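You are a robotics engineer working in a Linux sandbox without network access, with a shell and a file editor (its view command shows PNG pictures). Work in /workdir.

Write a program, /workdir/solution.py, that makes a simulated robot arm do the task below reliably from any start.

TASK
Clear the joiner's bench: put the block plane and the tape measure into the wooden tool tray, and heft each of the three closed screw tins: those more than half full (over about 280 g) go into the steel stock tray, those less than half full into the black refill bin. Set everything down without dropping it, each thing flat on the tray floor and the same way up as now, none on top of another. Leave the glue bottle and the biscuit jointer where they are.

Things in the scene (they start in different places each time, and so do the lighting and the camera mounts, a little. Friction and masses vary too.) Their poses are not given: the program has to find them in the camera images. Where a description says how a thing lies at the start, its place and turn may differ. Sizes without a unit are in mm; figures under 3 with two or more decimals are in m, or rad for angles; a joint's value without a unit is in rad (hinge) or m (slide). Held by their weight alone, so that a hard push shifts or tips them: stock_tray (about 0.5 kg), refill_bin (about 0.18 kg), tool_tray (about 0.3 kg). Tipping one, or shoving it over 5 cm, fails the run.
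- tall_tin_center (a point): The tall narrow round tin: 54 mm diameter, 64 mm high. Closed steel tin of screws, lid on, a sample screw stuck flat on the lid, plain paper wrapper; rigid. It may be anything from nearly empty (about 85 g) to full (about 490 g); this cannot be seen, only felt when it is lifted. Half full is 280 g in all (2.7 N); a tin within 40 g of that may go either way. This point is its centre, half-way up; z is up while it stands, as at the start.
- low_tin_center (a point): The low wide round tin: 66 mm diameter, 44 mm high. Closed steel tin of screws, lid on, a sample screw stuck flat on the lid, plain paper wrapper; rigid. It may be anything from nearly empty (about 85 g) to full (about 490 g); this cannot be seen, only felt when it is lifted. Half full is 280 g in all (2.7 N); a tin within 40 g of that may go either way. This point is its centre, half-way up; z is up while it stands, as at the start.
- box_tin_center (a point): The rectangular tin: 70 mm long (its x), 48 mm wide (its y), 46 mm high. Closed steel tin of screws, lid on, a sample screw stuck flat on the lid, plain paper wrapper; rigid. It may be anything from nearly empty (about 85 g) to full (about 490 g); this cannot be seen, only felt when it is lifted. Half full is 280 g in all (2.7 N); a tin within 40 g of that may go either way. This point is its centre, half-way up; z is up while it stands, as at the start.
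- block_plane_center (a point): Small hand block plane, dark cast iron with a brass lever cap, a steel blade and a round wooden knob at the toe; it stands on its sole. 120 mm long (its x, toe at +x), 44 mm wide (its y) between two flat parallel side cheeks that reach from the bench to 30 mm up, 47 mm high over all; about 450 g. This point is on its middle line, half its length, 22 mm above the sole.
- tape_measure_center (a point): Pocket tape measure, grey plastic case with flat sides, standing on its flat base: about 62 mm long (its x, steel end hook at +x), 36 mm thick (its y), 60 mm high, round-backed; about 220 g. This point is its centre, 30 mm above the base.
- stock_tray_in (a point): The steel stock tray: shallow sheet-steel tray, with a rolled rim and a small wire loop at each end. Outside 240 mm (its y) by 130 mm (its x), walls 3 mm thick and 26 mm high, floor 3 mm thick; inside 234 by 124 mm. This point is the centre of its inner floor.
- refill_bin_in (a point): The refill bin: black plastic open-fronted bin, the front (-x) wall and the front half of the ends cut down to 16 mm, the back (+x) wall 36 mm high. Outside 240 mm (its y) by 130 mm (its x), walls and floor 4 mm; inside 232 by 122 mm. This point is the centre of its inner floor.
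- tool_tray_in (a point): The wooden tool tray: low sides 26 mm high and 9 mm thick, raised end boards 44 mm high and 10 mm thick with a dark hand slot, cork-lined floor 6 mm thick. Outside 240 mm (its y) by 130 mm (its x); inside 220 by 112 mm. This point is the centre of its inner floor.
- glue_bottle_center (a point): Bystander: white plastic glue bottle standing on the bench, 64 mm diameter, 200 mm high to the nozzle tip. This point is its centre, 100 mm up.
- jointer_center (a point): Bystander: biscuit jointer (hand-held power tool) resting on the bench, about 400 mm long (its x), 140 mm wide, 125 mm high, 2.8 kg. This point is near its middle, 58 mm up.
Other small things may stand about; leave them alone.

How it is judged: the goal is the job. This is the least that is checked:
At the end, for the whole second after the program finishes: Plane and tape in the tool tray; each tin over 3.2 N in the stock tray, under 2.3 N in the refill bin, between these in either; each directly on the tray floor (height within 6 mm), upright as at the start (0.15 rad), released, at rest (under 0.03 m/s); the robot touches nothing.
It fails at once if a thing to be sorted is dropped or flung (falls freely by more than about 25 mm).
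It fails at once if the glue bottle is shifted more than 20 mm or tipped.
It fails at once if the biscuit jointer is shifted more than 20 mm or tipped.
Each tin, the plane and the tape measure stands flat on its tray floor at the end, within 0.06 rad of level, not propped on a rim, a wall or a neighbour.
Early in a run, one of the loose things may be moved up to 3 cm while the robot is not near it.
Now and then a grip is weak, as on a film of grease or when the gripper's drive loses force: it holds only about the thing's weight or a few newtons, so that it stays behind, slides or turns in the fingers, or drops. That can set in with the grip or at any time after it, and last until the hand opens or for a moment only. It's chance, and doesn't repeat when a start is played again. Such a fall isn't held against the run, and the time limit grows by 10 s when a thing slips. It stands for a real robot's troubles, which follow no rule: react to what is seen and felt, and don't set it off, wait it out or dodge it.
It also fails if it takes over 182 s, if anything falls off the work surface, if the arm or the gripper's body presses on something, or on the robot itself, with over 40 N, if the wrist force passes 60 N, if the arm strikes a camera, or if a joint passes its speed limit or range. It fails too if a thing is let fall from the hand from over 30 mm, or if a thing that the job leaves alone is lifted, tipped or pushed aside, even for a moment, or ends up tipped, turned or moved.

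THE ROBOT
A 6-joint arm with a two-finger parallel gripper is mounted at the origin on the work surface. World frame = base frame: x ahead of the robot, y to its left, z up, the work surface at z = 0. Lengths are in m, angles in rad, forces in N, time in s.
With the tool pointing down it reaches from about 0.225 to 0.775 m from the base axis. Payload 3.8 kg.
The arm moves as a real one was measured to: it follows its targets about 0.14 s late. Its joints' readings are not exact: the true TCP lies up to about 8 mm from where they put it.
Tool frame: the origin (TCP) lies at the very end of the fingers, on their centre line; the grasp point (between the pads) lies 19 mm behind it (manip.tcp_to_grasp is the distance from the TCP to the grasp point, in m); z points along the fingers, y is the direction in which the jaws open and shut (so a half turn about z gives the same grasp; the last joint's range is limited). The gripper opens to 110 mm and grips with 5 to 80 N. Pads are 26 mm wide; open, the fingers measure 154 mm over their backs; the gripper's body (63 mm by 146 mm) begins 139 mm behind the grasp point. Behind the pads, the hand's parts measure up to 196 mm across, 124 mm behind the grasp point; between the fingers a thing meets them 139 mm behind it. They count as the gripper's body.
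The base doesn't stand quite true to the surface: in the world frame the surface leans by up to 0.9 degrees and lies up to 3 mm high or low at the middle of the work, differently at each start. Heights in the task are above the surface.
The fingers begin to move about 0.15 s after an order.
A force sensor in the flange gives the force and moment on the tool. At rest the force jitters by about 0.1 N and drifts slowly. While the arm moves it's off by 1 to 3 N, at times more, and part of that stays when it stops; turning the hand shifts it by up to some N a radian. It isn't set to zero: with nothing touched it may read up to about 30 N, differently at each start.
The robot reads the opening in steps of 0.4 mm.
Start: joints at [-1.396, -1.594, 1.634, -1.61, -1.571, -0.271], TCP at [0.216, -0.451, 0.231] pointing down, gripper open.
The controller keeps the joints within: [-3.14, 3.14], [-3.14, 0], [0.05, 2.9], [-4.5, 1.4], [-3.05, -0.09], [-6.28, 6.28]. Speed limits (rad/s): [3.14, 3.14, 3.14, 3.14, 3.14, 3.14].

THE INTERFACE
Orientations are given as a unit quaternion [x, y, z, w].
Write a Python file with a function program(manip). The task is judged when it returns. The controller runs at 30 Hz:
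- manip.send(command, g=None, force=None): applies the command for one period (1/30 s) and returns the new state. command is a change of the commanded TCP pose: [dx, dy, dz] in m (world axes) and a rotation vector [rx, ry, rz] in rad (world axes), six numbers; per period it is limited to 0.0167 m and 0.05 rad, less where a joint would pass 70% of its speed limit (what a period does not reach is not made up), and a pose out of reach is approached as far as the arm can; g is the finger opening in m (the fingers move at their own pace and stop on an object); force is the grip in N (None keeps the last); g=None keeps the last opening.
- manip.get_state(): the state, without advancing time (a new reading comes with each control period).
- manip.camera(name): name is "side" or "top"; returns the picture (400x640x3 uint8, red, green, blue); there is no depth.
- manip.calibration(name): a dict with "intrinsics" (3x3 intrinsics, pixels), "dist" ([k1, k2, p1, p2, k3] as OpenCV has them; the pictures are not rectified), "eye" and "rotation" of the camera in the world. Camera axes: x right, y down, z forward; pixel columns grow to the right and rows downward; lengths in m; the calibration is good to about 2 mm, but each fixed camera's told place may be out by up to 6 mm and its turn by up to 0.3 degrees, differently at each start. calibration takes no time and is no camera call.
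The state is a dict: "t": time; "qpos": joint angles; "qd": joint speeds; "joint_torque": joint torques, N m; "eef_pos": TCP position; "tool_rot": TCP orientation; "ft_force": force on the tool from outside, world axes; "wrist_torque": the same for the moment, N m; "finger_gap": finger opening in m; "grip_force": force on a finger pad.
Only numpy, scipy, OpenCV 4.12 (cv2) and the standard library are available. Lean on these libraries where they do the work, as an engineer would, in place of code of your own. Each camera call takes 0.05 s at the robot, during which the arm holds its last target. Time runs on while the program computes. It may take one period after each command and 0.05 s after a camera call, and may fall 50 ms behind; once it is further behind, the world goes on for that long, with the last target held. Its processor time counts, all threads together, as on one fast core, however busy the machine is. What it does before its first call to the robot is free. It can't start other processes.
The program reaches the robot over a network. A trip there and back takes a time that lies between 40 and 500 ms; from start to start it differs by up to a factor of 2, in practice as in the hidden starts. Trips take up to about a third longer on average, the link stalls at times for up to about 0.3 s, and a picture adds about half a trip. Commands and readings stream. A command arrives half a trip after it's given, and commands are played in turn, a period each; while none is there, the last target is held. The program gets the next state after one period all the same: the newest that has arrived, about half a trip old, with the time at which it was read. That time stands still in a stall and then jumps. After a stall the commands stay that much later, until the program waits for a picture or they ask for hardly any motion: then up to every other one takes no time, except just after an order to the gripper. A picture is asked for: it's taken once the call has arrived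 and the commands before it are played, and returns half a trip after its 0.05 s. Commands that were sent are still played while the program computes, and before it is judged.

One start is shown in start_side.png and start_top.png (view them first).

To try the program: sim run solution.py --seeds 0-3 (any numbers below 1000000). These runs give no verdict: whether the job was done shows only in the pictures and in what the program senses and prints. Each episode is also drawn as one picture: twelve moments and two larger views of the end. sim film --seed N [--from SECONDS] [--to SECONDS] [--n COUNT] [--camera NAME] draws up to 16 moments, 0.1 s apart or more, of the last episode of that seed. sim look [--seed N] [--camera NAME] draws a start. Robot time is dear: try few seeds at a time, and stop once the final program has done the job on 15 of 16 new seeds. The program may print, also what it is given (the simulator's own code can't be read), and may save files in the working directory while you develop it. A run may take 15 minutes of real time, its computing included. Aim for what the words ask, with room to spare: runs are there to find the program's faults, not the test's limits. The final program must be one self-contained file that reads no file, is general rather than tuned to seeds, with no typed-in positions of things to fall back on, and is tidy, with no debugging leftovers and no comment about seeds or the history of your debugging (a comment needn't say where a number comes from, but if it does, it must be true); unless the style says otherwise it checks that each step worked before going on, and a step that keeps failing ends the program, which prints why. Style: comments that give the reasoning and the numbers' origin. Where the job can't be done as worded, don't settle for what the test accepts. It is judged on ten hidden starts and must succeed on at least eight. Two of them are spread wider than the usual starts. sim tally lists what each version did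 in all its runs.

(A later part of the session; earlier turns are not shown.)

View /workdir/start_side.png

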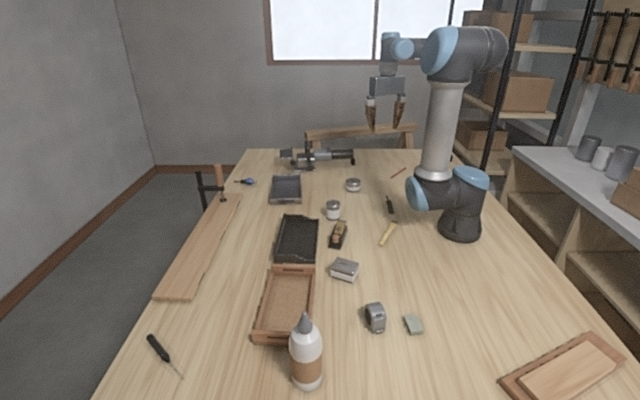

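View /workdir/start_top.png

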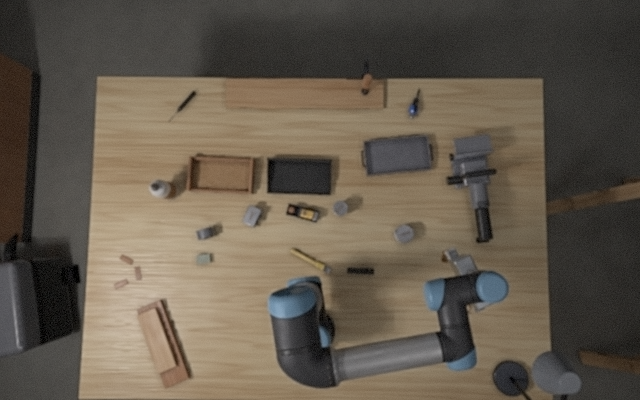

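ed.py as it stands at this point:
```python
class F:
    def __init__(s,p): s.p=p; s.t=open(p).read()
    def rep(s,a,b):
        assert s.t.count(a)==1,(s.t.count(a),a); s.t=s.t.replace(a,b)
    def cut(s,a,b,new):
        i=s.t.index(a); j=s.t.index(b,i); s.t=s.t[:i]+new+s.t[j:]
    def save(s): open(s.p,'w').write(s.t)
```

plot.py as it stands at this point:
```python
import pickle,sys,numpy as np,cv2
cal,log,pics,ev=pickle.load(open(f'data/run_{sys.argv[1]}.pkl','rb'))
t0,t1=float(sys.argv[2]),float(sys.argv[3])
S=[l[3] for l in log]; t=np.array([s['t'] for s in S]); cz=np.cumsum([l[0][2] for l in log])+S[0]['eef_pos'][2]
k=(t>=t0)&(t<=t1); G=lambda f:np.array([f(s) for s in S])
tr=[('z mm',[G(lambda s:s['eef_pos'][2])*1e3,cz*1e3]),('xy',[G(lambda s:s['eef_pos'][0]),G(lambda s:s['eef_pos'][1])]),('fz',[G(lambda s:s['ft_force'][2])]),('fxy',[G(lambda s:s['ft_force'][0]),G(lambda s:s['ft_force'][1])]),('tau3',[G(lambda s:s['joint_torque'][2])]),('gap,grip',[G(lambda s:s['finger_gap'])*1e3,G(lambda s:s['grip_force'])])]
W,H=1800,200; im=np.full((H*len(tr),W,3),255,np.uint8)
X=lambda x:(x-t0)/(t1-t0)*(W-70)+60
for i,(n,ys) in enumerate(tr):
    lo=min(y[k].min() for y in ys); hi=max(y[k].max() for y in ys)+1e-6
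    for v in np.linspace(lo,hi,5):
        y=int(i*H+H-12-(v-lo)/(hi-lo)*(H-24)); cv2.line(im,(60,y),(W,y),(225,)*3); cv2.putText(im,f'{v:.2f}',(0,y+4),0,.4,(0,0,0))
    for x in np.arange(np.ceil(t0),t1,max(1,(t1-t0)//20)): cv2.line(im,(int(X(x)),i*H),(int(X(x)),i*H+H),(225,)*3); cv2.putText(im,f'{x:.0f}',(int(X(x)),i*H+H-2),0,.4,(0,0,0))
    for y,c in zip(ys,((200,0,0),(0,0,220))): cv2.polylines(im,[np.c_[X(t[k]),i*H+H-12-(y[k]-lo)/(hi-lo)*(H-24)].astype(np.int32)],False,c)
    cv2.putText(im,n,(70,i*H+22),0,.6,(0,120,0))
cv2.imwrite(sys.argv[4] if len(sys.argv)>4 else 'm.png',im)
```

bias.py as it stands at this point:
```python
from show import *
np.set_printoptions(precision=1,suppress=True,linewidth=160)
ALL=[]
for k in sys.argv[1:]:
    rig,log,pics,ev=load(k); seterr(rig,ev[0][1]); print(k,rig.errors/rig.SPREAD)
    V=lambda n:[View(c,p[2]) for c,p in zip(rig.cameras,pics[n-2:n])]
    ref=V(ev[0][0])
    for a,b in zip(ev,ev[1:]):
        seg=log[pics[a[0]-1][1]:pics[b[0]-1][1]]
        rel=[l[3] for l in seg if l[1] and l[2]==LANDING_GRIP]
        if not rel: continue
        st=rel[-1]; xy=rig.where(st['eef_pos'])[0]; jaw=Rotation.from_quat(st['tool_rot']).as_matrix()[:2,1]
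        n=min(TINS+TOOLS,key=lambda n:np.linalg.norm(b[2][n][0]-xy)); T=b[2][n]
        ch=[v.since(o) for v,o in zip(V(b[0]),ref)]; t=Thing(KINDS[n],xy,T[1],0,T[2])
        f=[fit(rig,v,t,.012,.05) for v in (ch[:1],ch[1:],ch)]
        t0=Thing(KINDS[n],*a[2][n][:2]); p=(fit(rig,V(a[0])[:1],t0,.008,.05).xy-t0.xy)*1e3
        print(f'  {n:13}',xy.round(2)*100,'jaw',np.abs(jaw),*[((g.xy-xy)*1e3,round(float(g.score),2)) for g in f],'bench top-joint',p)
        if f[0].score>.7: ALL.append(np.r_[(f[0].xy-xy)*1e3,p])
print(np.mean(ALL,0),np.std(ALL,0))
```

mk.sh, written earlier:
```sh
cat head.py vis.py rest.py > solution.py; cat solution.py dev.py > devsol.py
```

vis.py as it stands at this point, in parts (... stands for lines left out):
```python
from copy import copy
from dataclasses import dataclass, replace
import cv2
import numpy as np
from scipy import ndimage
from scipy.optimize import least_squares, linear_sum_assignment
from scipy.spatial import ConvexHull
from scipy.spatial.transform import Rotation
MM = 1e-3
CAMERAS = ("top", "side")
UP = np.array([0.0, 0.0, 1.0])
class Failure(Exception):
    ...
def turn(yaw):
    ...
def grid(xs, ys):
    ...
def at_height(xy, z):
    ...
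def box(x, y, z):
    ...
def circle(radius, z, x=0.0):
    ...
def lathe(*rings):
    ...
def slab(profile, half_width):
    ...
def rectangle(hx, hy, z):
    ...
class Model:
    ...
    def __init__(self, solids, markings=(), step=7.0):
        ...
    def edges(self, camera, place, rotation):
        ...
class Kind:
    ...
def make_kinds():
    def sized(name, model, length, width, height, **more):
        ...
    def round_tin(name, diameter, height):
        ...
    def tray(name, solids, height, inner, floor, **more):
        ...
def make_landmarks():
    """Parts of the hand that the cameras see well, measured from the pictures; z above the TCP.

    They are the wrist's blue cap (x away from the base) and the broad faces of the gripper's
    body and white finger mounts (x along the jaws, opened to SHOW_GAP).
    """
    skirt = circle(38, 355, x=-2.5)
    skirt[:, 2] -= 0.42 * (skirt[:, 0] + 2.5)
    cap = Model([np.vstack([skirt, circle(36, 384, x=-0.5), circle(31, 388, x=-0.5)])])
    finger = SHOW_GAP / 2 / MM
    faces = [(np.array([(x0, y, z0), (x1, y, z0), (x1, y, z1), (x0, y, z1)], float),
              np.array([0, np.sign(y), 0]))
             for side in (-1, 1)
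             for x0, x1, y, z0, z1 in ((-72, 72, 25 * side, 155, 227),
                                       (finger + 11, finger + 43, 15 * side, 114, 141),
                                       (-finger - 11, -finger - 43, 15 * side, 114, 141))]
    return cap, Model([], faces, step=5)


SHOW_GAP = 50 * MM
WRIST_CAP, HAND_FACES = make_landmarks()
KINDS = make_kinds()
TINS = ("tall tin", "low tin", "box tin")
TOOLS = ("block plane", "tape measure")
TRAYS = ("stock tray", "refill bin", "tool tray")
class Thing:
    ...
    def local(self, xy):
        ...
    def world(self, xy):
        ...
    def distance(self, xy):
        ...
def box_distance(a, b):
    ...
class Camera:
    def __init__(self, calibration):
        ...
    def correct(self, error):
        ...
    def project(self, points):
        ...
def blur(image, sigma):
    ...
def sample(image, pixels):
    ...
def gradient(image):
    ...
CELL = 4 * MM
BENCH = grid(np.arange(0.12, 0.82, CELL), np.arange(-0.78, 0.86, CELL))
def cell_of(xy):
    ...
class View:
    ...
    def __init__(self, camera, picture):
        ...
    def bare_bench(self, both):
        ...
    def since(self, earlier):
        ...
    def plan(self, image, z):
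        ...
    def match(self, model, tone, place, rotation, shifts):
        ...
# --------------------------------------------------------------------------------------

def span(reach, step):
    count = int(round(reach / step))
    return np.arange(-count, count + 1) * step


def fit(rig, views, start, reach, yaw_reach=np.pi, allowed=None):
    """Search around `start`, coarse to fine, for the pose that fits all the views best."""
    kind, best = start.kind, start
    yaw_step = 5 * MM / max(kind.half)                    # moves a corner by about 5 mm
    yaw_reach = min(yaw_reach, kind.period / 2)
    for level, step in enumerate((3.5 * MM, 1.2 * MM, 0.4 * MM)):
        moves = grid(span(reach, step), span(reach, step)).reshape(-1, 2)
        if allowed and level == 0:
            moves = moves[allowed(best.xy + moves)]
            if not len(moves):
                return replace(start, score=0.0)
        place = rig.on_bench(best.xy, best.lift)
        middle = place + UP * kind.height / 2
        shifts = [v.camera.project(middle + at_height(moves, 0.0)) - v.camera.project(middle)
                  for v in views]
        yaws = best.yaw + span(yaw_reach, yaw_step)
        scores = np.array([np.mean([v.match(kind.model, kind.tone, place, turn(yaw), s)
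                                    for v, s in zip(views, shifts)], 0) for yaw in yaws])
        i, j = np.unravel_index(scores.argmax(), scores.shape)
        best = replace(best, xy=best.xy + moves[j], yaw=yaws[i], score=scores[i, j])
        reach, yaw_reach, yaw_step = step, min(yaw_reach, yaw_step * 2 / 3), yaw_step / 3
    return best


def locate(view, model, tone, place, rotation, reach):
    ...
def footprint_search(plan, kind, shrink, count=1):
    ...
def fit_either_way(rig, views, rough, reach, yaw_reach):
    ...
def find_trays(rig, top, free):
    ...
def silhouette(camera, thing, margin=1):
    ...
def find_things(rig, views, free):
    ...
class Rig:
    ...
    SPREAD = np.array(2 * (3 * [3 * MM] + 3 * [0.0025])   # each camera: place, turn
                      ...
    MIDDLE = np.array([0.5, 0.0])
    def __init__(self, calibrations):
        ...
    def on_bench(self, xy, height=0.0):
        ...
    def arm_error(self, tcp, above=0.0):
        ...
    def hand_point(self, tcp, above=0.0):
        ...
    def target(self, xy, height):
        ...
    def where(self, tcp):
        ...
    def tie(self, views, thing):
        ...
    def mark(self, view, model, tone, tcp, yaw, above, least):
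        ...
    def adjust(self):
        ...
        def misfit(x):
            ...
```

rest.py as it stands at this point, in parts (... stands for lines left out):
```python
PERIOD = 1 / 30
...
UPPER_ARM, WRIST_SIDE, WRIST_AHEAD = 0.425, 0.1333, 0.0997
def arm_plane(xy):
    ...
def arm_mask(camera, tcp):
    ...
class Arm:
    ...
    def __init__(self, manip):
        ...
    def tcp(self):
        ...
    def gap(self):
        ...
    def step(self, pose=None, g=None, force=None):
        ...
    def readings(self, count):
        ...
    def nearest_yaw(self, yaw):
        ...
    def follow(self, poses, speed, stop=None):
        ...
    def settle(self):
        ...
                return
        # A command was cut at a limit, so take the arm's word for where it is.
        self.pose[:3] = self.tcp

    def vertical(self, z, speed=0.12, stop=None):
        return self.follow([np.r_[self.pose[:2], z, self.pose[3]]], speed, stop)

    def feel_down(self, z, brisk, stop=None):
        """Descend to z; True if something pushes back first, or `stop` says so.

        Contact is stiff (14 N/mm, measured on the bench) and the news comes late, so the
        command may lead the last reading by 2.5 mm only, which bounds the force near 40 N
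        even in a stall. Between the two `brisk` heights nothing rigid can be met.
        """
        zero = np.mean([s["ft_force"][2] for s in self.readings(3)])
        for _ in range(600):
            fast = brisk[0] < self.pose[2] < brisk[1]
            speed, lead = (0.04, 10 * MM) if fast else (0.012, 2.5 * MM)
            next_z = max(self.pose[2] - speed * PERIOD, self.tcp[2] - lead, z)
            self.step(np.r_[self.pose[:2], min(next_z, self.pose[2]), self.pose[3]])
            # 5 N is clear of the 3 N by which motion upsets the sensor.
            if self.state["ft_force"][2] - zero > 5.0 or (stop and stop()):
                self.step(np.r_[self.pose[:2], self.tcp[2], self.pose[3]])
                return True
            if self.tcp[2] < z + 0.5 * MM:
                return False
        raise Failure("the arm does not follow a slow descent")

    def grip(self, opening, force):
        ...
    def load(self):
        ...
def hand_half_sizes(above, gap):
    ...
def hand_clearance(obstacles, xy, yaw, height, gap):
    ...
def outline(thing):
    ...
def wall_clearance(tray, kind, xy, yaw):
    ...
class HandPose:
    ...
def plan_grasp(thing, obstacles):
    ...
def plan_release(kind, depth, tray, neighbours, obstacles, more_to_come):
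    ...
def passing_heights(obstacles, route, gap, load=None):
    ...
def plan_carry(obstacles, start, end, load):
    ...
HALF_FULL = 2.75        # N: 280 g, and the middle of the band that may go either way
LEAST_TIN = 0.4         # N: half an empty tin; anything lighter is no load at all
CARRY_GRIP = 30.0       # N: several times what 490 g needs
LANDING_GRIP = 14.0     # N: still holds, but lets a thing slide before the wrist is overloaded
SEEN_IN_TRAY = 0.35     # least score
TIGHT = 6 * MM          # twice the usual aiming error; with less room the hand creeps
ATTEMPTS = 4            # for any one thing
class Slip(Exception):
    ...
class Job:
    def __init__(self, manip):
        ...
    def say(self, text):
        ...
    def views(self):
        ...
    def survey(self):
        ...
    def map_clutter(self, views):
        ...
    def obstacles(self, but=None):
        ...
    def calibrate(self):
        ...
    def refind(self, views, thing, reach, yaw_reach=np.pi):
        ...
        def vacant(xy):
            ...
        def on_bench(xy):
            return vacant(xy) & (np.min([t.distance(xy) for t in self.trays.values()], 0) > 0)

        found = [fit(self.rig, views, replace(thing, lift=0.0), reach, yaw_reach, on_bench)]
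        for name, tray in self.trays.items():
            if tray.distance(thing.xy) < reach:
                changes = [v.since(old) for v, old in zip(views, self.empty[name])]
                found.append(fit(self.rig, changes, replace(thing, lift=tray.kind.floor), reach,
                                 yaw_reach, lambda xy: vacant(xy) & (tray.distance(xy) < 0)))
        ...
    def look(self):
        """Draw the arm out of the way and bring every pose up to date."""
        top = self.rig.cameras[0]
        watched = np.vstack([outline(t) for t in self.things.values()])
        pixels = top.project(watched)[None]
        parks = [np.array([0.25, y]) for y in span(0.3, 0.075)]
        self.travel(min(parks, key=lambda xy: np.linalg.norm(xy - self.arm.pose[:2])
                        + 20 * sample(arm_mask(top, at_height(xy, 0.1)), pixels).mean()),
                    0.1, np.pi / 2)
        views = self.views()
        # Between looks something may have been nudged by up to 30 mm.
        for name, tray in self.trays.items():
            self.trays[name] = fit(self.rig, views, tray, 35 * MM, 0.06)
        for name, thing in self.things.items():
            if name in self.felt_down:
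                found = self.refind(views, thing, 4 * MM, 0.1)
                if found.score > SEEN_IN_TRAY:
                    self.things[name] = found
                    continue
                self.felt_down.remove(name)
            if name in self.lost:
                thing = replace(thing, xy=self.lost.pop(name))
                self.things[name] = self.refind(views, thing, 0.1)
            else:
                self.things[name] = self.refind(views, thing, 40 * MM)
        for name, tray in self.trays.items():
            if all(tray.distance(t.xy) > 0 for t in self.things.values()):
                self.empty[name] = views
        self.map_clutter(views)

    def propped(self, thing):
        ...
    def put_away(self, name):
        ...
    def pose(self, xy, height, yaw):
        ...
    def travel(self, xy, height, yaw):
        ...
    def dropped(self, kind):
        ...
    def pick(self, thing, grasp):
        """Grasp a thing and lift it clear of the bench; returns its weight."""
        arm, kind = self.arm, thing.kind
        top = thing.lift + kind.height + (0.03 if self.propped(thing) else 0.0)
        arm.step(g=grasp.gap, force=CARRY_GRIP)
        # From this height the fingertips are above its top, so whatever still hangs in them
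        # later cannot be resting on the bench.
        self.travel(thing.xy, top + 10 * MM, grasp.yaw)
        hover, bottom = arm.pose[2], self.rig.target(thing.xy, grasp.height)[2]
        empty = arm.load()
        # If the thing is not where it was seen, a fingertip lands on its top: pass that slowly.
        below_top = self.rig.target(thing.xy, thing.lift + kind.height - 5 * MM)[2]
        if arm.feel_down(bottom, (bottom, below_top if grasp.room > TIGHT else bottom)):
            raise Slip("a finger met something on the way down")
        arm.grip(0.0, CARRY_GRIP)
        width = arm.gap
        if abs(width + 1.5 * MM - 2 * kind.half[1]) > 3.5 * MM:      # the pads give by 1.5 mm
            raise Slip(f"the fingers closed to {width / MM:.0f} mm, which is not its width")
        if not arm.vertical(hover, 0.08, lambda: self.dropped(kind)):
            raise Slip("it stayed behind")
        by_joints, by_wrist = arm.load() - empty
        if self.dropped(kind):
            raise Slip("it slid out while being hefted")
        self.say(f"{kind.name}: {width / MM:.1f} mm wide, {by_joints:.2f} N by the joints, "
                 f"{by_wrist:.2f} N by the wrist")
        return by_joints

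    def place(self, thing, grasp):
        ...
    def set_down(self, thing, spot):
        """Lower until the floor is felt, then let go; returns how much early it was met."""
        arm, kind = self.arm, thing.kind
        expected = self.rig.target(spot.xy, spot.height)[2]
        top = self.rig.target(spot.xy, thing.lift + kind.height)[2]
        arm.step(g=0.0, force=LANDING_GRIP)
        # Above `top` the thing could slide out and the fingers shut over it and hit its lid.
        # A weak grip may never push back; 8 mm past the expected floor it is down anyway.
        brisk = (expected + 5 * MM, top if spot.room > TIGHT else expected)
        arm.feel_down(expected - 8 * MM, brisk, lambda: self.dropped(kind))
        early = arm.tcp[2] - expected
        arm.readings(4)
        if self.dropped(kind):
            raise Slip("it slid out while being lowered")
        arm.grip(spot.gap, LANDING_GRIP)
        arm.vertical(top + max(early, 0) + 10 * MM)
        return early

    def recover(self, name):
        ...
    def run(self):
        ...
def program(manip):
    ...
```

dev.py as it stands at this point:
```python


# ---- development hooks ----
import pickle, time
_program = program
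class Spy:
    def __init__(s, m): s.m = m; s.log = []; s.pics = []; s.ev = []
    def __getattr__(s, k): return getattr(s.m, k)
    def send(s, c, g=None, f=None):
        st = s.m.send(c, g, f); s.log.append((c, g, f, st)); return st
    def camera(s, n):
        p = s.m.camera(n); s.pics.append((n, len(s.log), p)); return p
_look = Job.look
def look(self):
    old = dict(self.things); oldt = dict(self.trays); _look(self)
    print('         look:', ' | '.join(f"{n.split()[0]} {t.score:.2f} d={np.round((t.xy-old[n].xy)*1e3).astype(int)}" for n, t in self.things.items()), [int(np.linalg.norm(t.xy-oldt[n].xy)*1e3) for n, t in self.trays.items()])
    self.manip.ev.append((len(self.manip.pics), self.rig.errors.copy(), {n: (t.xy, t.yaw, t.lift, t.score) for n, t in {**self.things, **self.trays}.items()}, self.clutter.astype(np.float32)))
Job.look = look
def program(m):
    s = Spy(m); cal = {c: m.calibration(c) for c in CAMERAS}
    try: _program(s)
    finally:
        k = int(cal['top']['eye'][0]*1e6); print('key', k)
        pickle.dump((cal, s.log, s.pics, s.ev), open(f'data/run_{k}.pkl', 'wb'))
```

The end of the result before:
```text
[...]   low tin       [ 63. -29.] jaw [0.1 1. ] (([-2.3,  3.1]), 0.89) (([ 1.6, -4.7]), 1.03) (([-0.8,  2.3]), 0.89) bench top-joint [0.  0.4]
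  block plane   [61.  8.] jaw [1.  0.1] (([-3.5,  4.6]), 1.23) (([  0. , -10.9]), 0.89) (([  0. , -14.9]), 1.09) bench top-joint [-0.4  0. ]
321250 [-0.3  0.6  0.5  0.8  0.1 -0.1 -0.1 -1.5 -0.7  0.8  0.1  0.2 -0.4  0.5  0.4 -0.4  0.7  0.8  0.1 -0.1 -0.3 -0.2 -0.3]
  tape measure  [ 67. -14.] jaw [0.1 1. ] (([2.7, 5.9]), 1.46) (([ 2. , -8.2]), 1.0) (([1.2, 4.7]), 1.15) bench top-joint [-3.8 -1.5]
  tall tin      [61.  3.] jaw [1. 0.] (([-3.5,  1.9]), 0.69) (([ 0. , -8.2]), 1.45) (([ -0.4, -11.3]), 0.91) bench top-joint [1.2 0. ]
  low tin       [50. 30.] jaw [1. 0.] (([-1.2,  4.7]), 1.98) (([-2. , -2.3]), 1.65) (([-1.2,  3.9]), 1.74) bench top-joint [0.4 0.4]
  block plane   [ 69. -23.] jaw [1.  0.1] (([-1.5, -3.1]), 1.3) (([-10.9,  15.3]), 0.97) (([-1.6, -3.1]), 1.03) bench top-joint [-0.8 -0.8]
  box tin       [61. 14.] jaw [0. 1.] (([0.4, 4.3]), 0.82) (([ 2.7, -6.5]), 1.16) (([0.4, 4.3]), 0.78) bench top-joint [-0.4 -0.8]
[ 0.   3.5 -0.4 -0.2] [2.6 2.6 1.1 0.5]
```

```bash
cd /workdir; python3 - <<'E'
from ed import F
v=F('vis.py')
v.cut("    skirt = circle(38","    finger = SHOW_GAP",'''    skirt = circle(38, 355, x=-2)
    skirt[:, 2] -= 0.42 * skirt[:, 0]
    # The cap's apparent offset from the hand's axis is from where placed things were seen.
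    cap = Model([np.vstack([skirt, circle(36, 384), circle(31, 388)]) + [1, -4.5, 0]])
''')
v.rep("def fit(rig, views, start, reach, yaw_reach=np.pi, allowed=None):","def fit(rig, views, start, reach, yaw_reach=np.pi, allowed=None, weights=None):")
v.rep('''np.mean([v.match(kind.model, kind.tone, place, turn(yaw), s)
                                    for v, s in zip(views, shifts)], 0) for yaw in yaws])''','''np.average([v.match(kind.model, kind.tone, place, turn(yaw), s)
                                       for v, s in zip(views, shifts)], 0, weights)
                           for yaw in yaws])''')
v.save()
r=F('rest.py')
r.rep("def feel_down(self, z, brisk, stop=None):","def feel_down(self, z, creep, stop=None):")
r.rep('''Contact is stiff (14 N/mm, measured on the bench) and the news comes late, so the
        command may lead the last reading by 2.5 mm only, which bounds the force near 40 N
        even in a stall. Between the two `brisk` heights nothing rigid can be met.''','''`creep` lists the (low, high) bands in which something rigid may be met. Contact is
        stiff (14 N/mm, measured on the bench) and the news comes late, so there the command
        may lead the last reading by 2.5 mm only: that bounds the force even in a stall.''')
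r.rep('''            fast = brisk[0] < self.pose[2] < brisk[1]
            speed, lead = (0.04, 10 * MM) if fast else (0.012, 2.5 * MM)''','''            slow = any(low <= self.pose[2] <= high for low, high in creep)
            speed, lead = (0.012, 2.5 * MM) if slow else (0.04, 10 * MM)''')
r.rep('''                self.step(np.r_[self.pose[:2], self.tcp[2], self.pose[3]])
                return True''','''                self.step(np.r_[self.pose[:2], self.tcp[2], self.pose[3]])
                self.settle()
                return True''')
r.rep("(bottom, below_top if grasp.room > TIGHT else bottom)):","[(below_top if grasp.room > TIGHT else bottom, 1.0)]):")
r.cut("        brisk = (expected","        if self.dropped(kind):\n            raise Slip(\"it slid out while being lowered",'''        lowest, near = expected - 8 * MM, expected + 7 * MM
        creep = [(lowest, near if spot.room > TIGHT else 1.0), (top - 2 * MM, top + 14 * MM)]
        arm.feel_down(lowest, creep, lambda: self.dropped(kind))
        if arm.tcp[2] > near - 2 * MM and not self.dropped(kind):
            # Met at speed, it has slid or turned in the fingers and may hang free again.
            arm.vertical(arm.pose[2] + MM)
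            arm.feel_down(lowest, [(lowest, 1.0)], lambda: self.dropped(kind))
        early = arm.tcp[2] - expected
''')
r.rep("# Above `top` the thing","# Just above `top` the thing")
r.rep('''yaw_reach, lambda xy: vacant(xy) & (tray.distance(xy) < 0)))''','''yaw_reach, lambda xy: vacant(xy) & (tray.distance(xy) < 0),
                                 weights=(2, 1)))       # from the side, walls hide its base''')
r.rep('''                found = self.refind(views, thing, 4 * MM, 0.1)
                if found.score > SEEN_IN_TRAY:
                    self.things[name] = found
                    continue''','''                # The hand knows its place better than the cameras do; they only confirm it.
                thing.score = self.refind(views, thing, 4 * MM, 0.1).score
                if thing.score > SEEN_IN_TRAY:
                    continue''')
r.save()
E
sed -i 's/f"{n.split()\[0\]} {t.score:.2f} d={np.round((t.xy-old\[n\].xy)\*1e3).astype(int)}"/f"{n.split()[0]} {t.score:.2f}" + (f" d={np.round((t.xy-old[n].xy)*1e3).astype(int)}" if np.linalg.norm(t.xy-old[n].xy)>.003 else "")/' dev.py
sh mk.sh; sim run devsol.py --seeds 4-9 | tee r1.log
```

```text
seed 4: ran (112.16 s, 2.47 s of it while the program computed)
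  peaks (forces smoothed over 0.04 s; joint_speed as a share of its limit): {'wrist_N': 14.57, 'joint_speed': 0.53}
  printed:
             look: tape 0.87 d=[-1 -3] | box 0.84 d=[-1 -4] | low 0.87 d=[-11  14] | glue 0.56 | tall 0.74 d=[-1 -4] | block 1.01 d=[-1 -4] [2, 4, 3]
      10.0 s  tall tin: taking it with 16 mm to spare
      19.9 s  tall tin: 51.8 mm wide, 2.29 N by the joints, 2.47 N by the wrist
      29.7 s  tall tin: in the refill bin with 11 mm to spare, floor met +5.6 mm from where expected
             look: tape 0.87 | box 0.84 | low 0.87 | glue 0.57 | tall 1.52 | block 1.29 [0, 0, 0]
      32.1 s  block plane: taking it with 16 mm to spare
      42.7 s  block plane: 42.0 mm wide, 5.23 N by the joints, 5.21 N by the wrist
      51.0 s  block plane: in the tool tray with 11 mm to spare, floor met -0.1 mm from where expected
             look: tape 0.87 | box 0.85 | low 0.86 | glue 0.57 | tall 1.52 | block 1.35 [0, 0, 1]
      53.5 s  low tin: taking it with 16 mm to spare
      62.2 s  low tin: 63.4 mm wide, 1.54 N by the joints, 1.62 N by the wrist
      69.3 s  low tin: in the refill bin with 11 mm to spare, floor met +0.9 mm from where expected
             look: tape 0.87 | box 0.84 | low 1.50 | glue 0.56 | tall 1.52 | block 1.34 [0, 0, 0]
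      72.0 s  box tin: taking it with 16 mm to spare
      80.2 s  box tin: 46.7 mm wide, 1.72 N by the joints, 2.14 N by the wrist
      88.4 s  box tin: in the refill bin with 10 mm to spare, floor met +1.0 mm from where expected
             look: tape 0.86 | box 1.49 | low 1.40 | glue 0.56 | tall 1.29 | block 1.34 [0, 0, 0]
      90.9 s  tape measure: taking it with 16 mm to spare
      98.8 s  tape measure: 34.8 mm wide, 2.52 N by the joints, 3.02 N by the wrist
     107.7 s  tape measure: in the tool tray with 13 mm to spare, floor met -1.4 mm from where expected
             look: tape 1.14 | box 1.48 | low 1.40 | glue 0.56 | tall 1.29 | block 1.23 [0, 0, 0]
     110.3 s  the bench is clear
    key 340976
seed 5: ran (109.97 s, 2.92 s of it while the program computed)
  peaks (forces smoothed over 0.04 s; joint_speed as a share of its limit): {'wrist_N': 15.32, 'joint_speed': 0.58}
  printed:
             look: tall 0.78 d=[-1  3] | low 0.88 d=[-4 -4] | box 0.83 d=[-4 -4] | glue 0.51 d=[-1  3] | tape 0.97 d=[-4 -3] | block 1.35 d=[ 15 -11] [0, 3, 5]
      10.1 s  tape measure: taking it with 15 mm to spare
      19.6 s  tape measure: 34.8 mm wide, 1.94 N by the joints, 2.01 N by the wrist
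      27.6 s  tape measure: in the tool tray with 13 mm to spare, floor met +1.2 mm from where expected
             look: tall 0.77 | low 0.87 | box 0.83 | glue 0.51 | tape 1.14 | block 1.40 [0, 0, 0]
      29.8 s  box tin: taking it with 16 mm to spare
      40.0 s  box tin: 46.7 mm wide, 2.86 N by the joints, 3.20 N by the wrist
      46.6 s  box tin: in the stock tray with 12 mm to spare, floor met +2.2 mm from where expected
             look: tall 0.78 | low 0.88 | box 0.64 | glue 0.51 | tape 1.13 | block 1.40 [0, 6, 0]
      48.8 s  low tin: taking it with 16 mm to spare
      58.2 s  low tin: 63.7 mm wide, 4.01 N by the joints, 4.34 N by the wrist
      64.5 s  low tin: in the stock tray with 12 mm to spare, floor met +3.1 mm from where expected
             look: tall 0.79 | low 1.11 | box 0.65 | glue 0.51 | tape 1.13 | block 1.42 [1, 0, 0]
      66.9 s  block plane: taking it with 16 mm to spare
      76.2 s  block plane: 42.0 mm wide, 4.44 N by the joints, 5.11 N by the wrist
      83.9 s  block plane: in the tool tray with 14 mm to spare, floor met +4.4 mm from where expected
             look: tall 0.78 | low 1.10 | box 0.65 | glue 0.51 | tape 1.03 | block 1.14 [1, 0, 0]
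      86.4 s  tall tin: taking it with 16 mm to spare
      96.3 s  tall tin: 51.8 mm wide, 2.12 N by the joints, 3.00 N by the wrist
     106.0 s  tall tin: in the refill bin with 34 mm to spare, floor met +5.9 mm from where expected
             look: tall 1.68 | low 1.09 | box 0.65 | glue 0.51 | tape 1.06 | block 1.13 [0, 0, 0]
     108.1 s  the bench is clear
    key 334330
seed 6: ran (124.75 s, 2.31 s of it while the program computed)
  peaks (forces smoothed over 0.04 s; joint_speed as a share of its limit): {'wrist_N': 43.76, 'joint_speed': 0.5}
  printed:
             look: tall 0.72 d=[2 3] | box 0.94 | low 0.82 d=[-16  -8] | tape 0.85 | glue 0.49 | block 1.30 [3, 3, 3]
      10.4 s  block plane: taking it with 16 mm to spare
      20.7 s  block plane: 42.4 mm wide, 3.63 N by the joints, 3.54 N by the wrist
      28.8 s  block plane: in the tool tray with 11 mm to spare, floor met +1.0 mm from where expected
             look: tall 0.72 | box 0.95 | low 0.88 | tape 0.84 | glue 0.49 | block 1.24 [0, 0, 0]
      31.2 s  tape measure: taking it with 16 mm to spare
      40.1 s  tape measure: 34.8 mm wide, 1.94 N by the joints, 2.92 N by the wrist
      49.3 s  tape measure: in the tool tray with 13 mm to spare, floor met +1.1 mm from where expected
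             look: tall 0.72 | box 0.94 | low 0.88 | tape 1.11 | glue 0.49 | block 1.02 [0, 0, 1]
      51.6 s  low tin: taking it with 16 mm to spare
      59.4 s  low tin: it stayed behind
             look: tall 0.71 | box 0.94 | low 0.87 d=[35  5] | tape 1.12 | glue 0.49 | block 1.03 [0, 0, 0]
      63.0 s  box tin: taking it with 16 mm to spare
      72.3 s  box tin: 46.7 mm wide, 4.43 N by the joints, 4.48 N by the wrist
      79.6 s  box tin: in the stock tray with 12 mm to spare, floor met +1.6 mm from where expected
             look: tall 0.72 | box 0.72 | low 0.85 | tape 1.13 | glue 0.49 | block 1.01 [0, 0, 1]
      81.8 s  tall tin: taking it with 16 mm to spare
      91.1 s  tall tin: 51.4 mm wide, 4.31 N by the joints, 4.86 N by the wrist
     100.2 s  tall tin: in the stock tray with 12 mm to spare, floor met +0.2 mm from where expected
             look: tall 0.60 | box 0.68 | low 0.87 | tape 1.12 | glue 0.49 | block 1.02 [0, 0, 1]
     102.9 s  low tin: taking it with 16 mm to spare
     111.7 s  low tin: 63.4 mm wide, 4.17 N by the joints, 4.90 N by the wrist
     120.3 s  low tin: in the stock tray with 13 mm to spare, floor met +4.3 mm from where expected
             look: tall 0.64 | box 0.77 | low 0.56 | tape 1.13 | glue 0.49 | block 1.01 [0, 0, 1]
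     122.8 s  the bench is clear
    key 380344
seed 7: ran (109.1 s, 2.17 s of it while the program computed)
  peaks (forces smoothed over 0.04 s; joint_speed as a share of its limit): {'wrist_N': 18.86, 'joint_speed': 0.54}
  printed:
             look: tall 0.79 d=[-4  2] | tape 0.86 d=[-4  3] | low 0.94 d=[-3  1] | glue 0.70 d=[-2  4] | box 1.00 d=[-3  4] | block 1.51 d=[-3  4] [22, 2, 3]
       9.9 s  block plane: taking it with 16 mm to spare
      18.9 s  block plane: 42.4 mm wide, 3.68 N by the joints, 3.87 N by the wrist
      26.4 s  block plane: in the tool tray with 11 mm to spare, floor met +1.0 mm from where expected
             look: tall 0.79 | tape 0.87 | low 0.94 | glue 0.70 | box 0.99 | block 1.59 [0, 0, 0]
      28.9 s  box tin: taking it with 16 mm to spare
      36.7 s  box tin: 46.7 mm wide, 3.76 N by the joints, 3.98 N by the wrist
      44.8 s  box tin: in the stock tray with 12 mm to spare, floor met +3.8 mm from where expected
             look: tall 0.78 | tape 0.85 | low 0.95 | glue 0.70 | box 1.14 | block 1.59 [0, 0, 0]
      47.0 s  low tin: taking it with 16 mm to spare
      55.8 s  low tin: 63.4 mm wide, 3.35 N by the joints, 4.43 N by the wrist
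      62.9 s  low tin: in the stock tray with 12 mm to spare, floor met +2.1 mm from where expected
             look: tall 0.78 | tape 0.86 | low 1.25 | glue 0.69 | box 1.14 | block 1.59 [0, 0, 0]
      65.4 s  tape measure: taking it with 16 mm to spare
      74.0 s  tape measure: 34.8 mm wide, 2.20 N by the joints, 2.57 N by the wrist
      83.5 s  tape measure: in the tool tray with 13 mm to spare, floor met +4.7 mm from where expected
             look: tall 0.79 | tape 1.07 | low 1.26 | glue 0.70 | box 1.14 | block 1.39 [0, 0, 0]
      85.9 s  tall tin: taking it with 16 mm to spare
      96.0 s  tall tin: 51.4 mm wide, 4.21 N by the joints, 4.81 N by the wrist
     104.8 s  tall tin: in the stock tray with 13 mm to spare, floor met +1.8 mm from where expected
             look: tall 0.85 | tape 1.08 | low 1.17 | glue 0.69 | box 0.98 | block 1.40 [0, 0, 0]
     107.2 s  the bench is clear
    key 308034
seed 8: ran (108.23 s, 2.09 s of it while the program computed)
  peaks (forces smoothed over 0.04 s; joint_speed as a share of its limit): {'wrist_N': 14.91, 'joint_speed': 0.52}
  printed:
             look: tall 0.80 d=[0 5] | low 0.94 d=[16  8] | tape 0.90 d=[-1  6] | box 0.86 d=[0 3] | glue 0.58 d=[0 5] | block 1.35 d=[-1  4] [3, 1, 4]
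       9.9 s  block plane: taking it with 16 mm to spare
      19.2 s  block plane: 42.0 mm wide, 4.09 N by the joints, 4.22 N by the wrist
      27.0 s  block plane: in the tool tray with 11 mm to spare, floor met +1.2 mm from where expected
             look: tall 0.80 | low 0.94 | tape 0.89 | box 0.85 | glue 0.57 | block 1.14 [0, 1, 1]
      29.6 s  box tin: taking it with 16 mm to spare
      37.9 s  box tin: 46.7 mm wide, 3.83 N by the joints, 4.20 N by the wrist
      45.1 s  box tin: in the stock tray with 12 mm to spare, floor met +2.0 mm from where expected
             look: tall 0.80 | low 0.95 | tape 0.89 | box 0.65 | glue 0.57 | block 1.16 [0, 0, 0]
      47.5 s  tape measure: taking it with 16 mm to spare
      56.4 s  tape measure: 34.8 mm wide, 2.12 N by the joints, 2.47 N by the wrist
      64.3 s  tape measure: in the tool tray with 13 mm to spare, floor met +1.1 mm from where expected
             look: tall 0.80 | low 0.94 | tape 1.07 | box 0.65 | glue 0.58 | block 1.12 [0, 0, 0]
      66.8 s  low tin: taking it with 16 mm to spare
      75.3 s  low tin: 63.7 mm wide, 2.82 N by the joints, 2.79 N by the wrist
      84.0 s  low tin: in the stock tray with 12 mm to spare, floor met -0.3 mm from where expected
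             look: tall 0.80 | low 0.96 | tape 1.07 | box 0.63 | glue 0.57 | block 1.13 [0, 1, 1]
      86.6 s  tall tin: taking it with 16 mm to spare
      96.5 s  tall tin: 51.8 mm wide, 2.34 N by the joints, 2.69 N by the wrist
     104.2 s  tall tin: in the refill bin with 34 mm to spare, floor met +6.8 mm from where expected
             look: tall 1.71 | low 0.95 | tape 1.10 | box 0.63 | glue 0.58 | block 1.12 [0, 0, 1]
     106.4 s  the bench is clear
    key 365283
seed 9: ran (110.72 s, 2.41 s of it while the program computed)
  peaks (forces smoothed over 0.04 s; joint_speed as a share of its limit): {'wrist_N': 15.06, 'joint_speed': 0.57}
  printed:
             look: tall 0.68 d=[-7 -8] | tape 0.70 d=[-6 -5] | low 0.76 d=[ -8 -13] | glue 0.48 d=[-4 -1] | box 0.70 d=[-17   7] | block 1.71 d=[-6 -8] [7, 7, 5]
       9.9 s  low tin: taking it with 16 mm to spare
      18.9 s  low tin: 63.7 mm wide, 4.52 N by the joints, 4.67 N by the wrist
      27.4 s  low tin: in the stock tray with 12 mm to spare, floor met +6.7 mm from where expected
             look: tall 0.70 | tape 0.71 | low 0.85 | glue 0.49 | box 0.71 | block 1.72 [0, 0, 0]
      29.9 s  block plane: taking it with 16 mm to spare
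      39.2 s  block plane: 42.0 mm wide, 4.12 N by the joints, 4.73 N by the wrist
      47.0 s  block plane: in the tool tray with 11 mm to spare, floor met +1.0 mm from where expected
             look: tall 0.68 | tape 0.69 | low 0.83 | glue 0.49 | box 0.71 d=[-4  2] | block 1.29 [0, 0, 0]
      49.4 s  box tin: taking it with 16 mm to spare
      57.5 s  box tin: 46.7 mm wide, 3.90 N by the joints, 4.54 N by the wrist
      66.3 s  box tin: in the stock tray with 12 mm to spare, floor met +5.7 mm from where expected
             look: tall 0.70 | tape 0.71 | low 0.85 | glue 0.48 | box 0.79 | block 1.29 [0, 0, 0]
      68.4 s  tape measure: taking it with 16 mm to spare
      78.2 s  tape measure: 34.8 mm wide, 1.91 N by the joints, 1.75 N by the wrist
      86.1 s  tape measure: in the tool tray with 13 mm to spare, floor met +0.8 mm from where expected
             look: tall 0.67 | tape 0.97 | low 0.85 | glue 0.51 | box 0.78 | block 1.05 [0, 0, 0]
      88.7 s  tall tin: taking it with 16 mm to spare
      98.5 s  tall tin: 51.4 mm wide, 1.13 N by the joints, 1.38 N by the wrist
     106.5 s  tall tin: in the refill bin with 34 mm to spare, floor met +1.1 mm from where expected
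             look: tall 1.71 | tape 0.96 | low 0.84 | glue 0.52 | box 0.79 | block 1.05 [0, 0, 0]
     108.7 s  the bench is clear
    key 352598
seed 4 drawn, picture: /workdir/pics/film_40_4.png
seed 5 drawn, picture: /workdir/pics/film_40_5.png
seed 6 drawn, picture: /workdir/pics/film_40_6.png
seed 7 drawn, picture: /workdir/pics/film_40_7.png
seed 8 drawn, picture: /workdir/pics/film_40_8.png
seed 9 drawn, picture: /workdir/pics/film_40_9.png
6 run
```

```bash
cd /workdir; python3 plot.py 380344 56 62 m2.png; sim film --seed 6 --from 57.8 --to 60.2 --n 12 --camera side; python3 bias.py 340976 334330 380344 308034 365283 352598 | sed 's/array//g' | cut -c1-75; python3 - <<'E'
import pickle,numpy as np
cal,log,pics,ev=pickle.load(open('/workdir/data/run_380344.pkl','rb'))
F=np.array([l[3]['ft_force'] for l in log]); from scipy.ndimage import median_filter
d=np.linalg.norm(F-median_filter(F,(31,1)),axis=1)
for i in np.where(d>9)[0]: print(round(log[i][3]['t'],2),d[i].round(1),F[i].round(1),log[i][3]['eef_pos'].round(4),log[i][3]['finger_gap'])
E
```

View /workdir/m2.png

View /workdir/pics/film_40_6.png

```text
picture: /workdir/pics/part_0_6.png
340976 [ 0.5 -0.4  0.4 -0.2 -0.2  0.8 -0.5 -0.   0.3 -0.3 -0.6 -1.5 -0.4 -0
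  tall tin      [56. 31.] jaw [1. 0.] (([0.8, 4.7]), 1.76) (([-0.8, -4.3]),
  block plane   [63.  1.] jaw [1.  0.1] (([-1.5, -3.9]), 1.52) (([ -0.8, -1
  low tin       [56. 46.] jaw [1. 0.] (([2. , 6.6]), 1.86) (([-0.8, -5.1]),
  box tin       [55. 38.] jaw [1. 0.] (([0.8, 0.4]), 1.68) (([ -1.9, -10.1]
  tape measure  [63. 12.] jaw [1.  0.1] (([1.2, 9.3]), 1.37) (([-1.2, -1.9]
334330 [-0.4 -0.4  1.  -0.1  0.1 -0.  -0.8 -0.6 -0.5 -0.6 -0.6 -0.8 -0.8 -1
  tape measure  [65. 29.] jaw [0. 1.] (([ 2.3, -2.7]), 1.1) (([ 1.9, -3.5])
  box tin       [ 62. -37.] jaw [0.1 1. ] (([ 4.3, -0.4]), 0.66) (([ -1.2, 
  low tin       [ 60. -23.] jaw [1.  0.1] (([-1.2,  5.1]), 1.16) (([-2.7,  
  block plane   [65. 19.] jaw [1. 0.] (([-0.4, -1.2]), 1.29) (([-3.5, -9.7]
  tall tin      [63. -6.] jaw [0.1 1. ] (([ 3.9, -0.8]), 1.87) (([  4.3, -1
380344 [ 0.3  0.3  0.1  0.4 -0.1 -1.3 -0.2 -1.  -0.4  0.3 -0.3  0.8 -0.2 -1
  block plane   [ 65. -35.] jaw [1.  0.1] (([ 0.8, -0.8]), 1.22) (([3.1, 0.
  tape measure  [ 65. -25.] jaw [1.  0.1] (([0. , 1.6]), 1.25) (([-0.8, -3.
  box tin       [62. 16.] jaw [0. 1.] (([-1.5, -3.1]), 0.63) (([ -0.4, -12.
  tall tin      [61.  2.] jaw [1. 0.] (([-3.1, -0.4]), 0.46) (([ -2. , -12.
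  low tin       [62.  9.] jaw [1. 0.] (([2.4, 9. ]), 0.66) (([-1.5,  5. ]),
308034 [-0.2  0.2  0.9  0.3  0.5 -0.2 -0.9 -0.5 -0.9  0.2 -0.6 -1.1 -0.1 -0
  block plane   [62. 14.] jaw [1.  0.1] (([ 0.4, -2.3]), 1.65) (([ 0.4, -3.
  box tin       [ 62. -14.] jaw [0. 1.] (([-3.1,  0. ]), 1.3) (([ 0. , -9.3
  low tin       [63. -0.] jaw [1. 0.] (([-1.2,  1.9]), 1.4) (([-1.2, -5.9])
  tape measure  [64. 24.] jaw [1.  0.1] (([0.4, 8.6]), 1.26) (([  0.4, -15.
  tall tin      [63. -8.] jaw [1. 0.] (([-0.4,  2.7]), 0.86) (([-2.3, 10.1]
365283 [-0.5  0.   0.3  0.3  0.2  0.   0.   0.4 -0.6  0.8 -0.8 -0.4 -0.4 -0
  block plane   [ 58. -26.] jaw [1.  0.1] (([-0.4,  0.4]), 1.48) (([ -1.2, 
  box tin       [ 70. -10.] jaw [0. 1.] (([-2.4,  0.4]), 0.64) (([  2.7, -1
  tape measure  [ 58. -36.] jaw [1.  0.1] (([ 0. , -8.5]), 1.19) (([-0.4, -
  low tin       [72.  4.] jaw [1. 0.] (([-2.3,  5.5]), 1.16) (([-2.3, -7.8]
  tall tin      [64. 22.] jaw [0. 1.] (([2.7, 3.1]), 1.87) (([ 1.2, -3.9]),
352598 [-0.9 -0.7  0.9 -0.   1.2  0.5 -1.1 -1.   0.8 -1.5 -1.2 -1.1 -1.1 -1
  low tin       [ 62. -44.] jaw [1.  0.1] (([-0.4,  2.7]), 0.85) (([ 1.6, -
  block plane   [63. 26.] jaw [1.  0.1] (([-3.9, -2.4]), 1.3) (([-3.1, -1.2
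  box tin       [ 60. -30.] jaw [0.1 1. ] (([1.2, 0.4]), 0.78) (([ -1.2, -1
  tape measure  [63. 37.] jaw [1.  0.1] (([-0.4, 12.9]), 1.24) (([ -3.1, -1
  tall tin      [66. -6.] jaw [0.1 1. ] (([-1.2,  3.1]), 1.72) (([-1.2, -0.
[0.  1.9 0.3 0.1] [1.7 4.5 0.9 0.7]
27.31 9.4 [-9.9  5.6 10.3] [ 0.6521 -0.3573  0.0118] 0.043078000000000005
27.34 12.6 [-10.6   6.2  13.5] [ 0.6522 -0.3573  0.0117] 0.043078000000000005
27.38 13.1 [-11.5   6.7  13.6] [ 0.6522 -0.3574  0.0117] 0.043078000000000005
47.52 10.2 [-9.4  5.3 10.5] [ 0.6445 -0.2536  0.015 ] 0.035476
47.55 13.3 [-10.    6.   13.5] [ 0.6446 -0.2537  0.0149] 0.035476
47.58 16.0 [-10.9   6.1  16.1] [ 0.6447 -0.2538  0.0149] 0.035476
47.62 11.5 [-9.5  5.1 11.9] [ 0.6447 -0.2537  0.015 ] 0.035476
59.42 66.4 [-26.3  -1.1  63.3] [ 0.382  -0.1808  0.0502] 0.030046
59.46 41.5 [-28.5  -1.   35.4] [ 0.3823 -0.1816  0.0524] 0.021358000000000002
77.93 9.9 [-4.8  3.1 10.6] [0.6201 0.1574 0.0125] 0.047422
77.96 12.3 [-5.2  2.8 12.9] [0.6202 0.1574 0.0124] 0.047422
78.0 16.3 [-6.   2.6 16.9] [0.6204 0.1574 0.0123] 0.047422
78.03 11.8 [-4.7  2.4 12.6] [0.6205 0.1574 0.0124] 0.047422
98.56 10.1 [-10.7   4.   10.4] [0.6124 0.0128 0.0113] 0.052128
98.59 13.4 [-11.6   4.8  13.6] [0.6125 0.0127 0.0112] 0.052128
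98.62 16.3 [-12.6   4.9  16.3] [0.6126 0.0127 0.0111] 0.052128
98.66 16.0 [-13.    4.3  15.9] [0.6126 0.0127 0.0111] 0.052128
98.68 11.7 [-12.1   3.7  11.6] [0.6126 0.0127 0.0112] 0.052128
118.8 11.8 [-11.3   2.8  12.1] [0.6184 0.0874 0.0156] 0.06443600000000001
118.83 15.7 [-12.8   3.2  15.7] [0.6185 0.0874 0.0154] 0.06443600000000001
118.87 18.3 [-13.9   3.2  18.1] [0.6186 0.0874 0.0153] 0.06443600000000001
118.89 15.3 [-12.5   2.9  15.3] [0.6186 0.0874 0.0154] 0.06443600000000001
```

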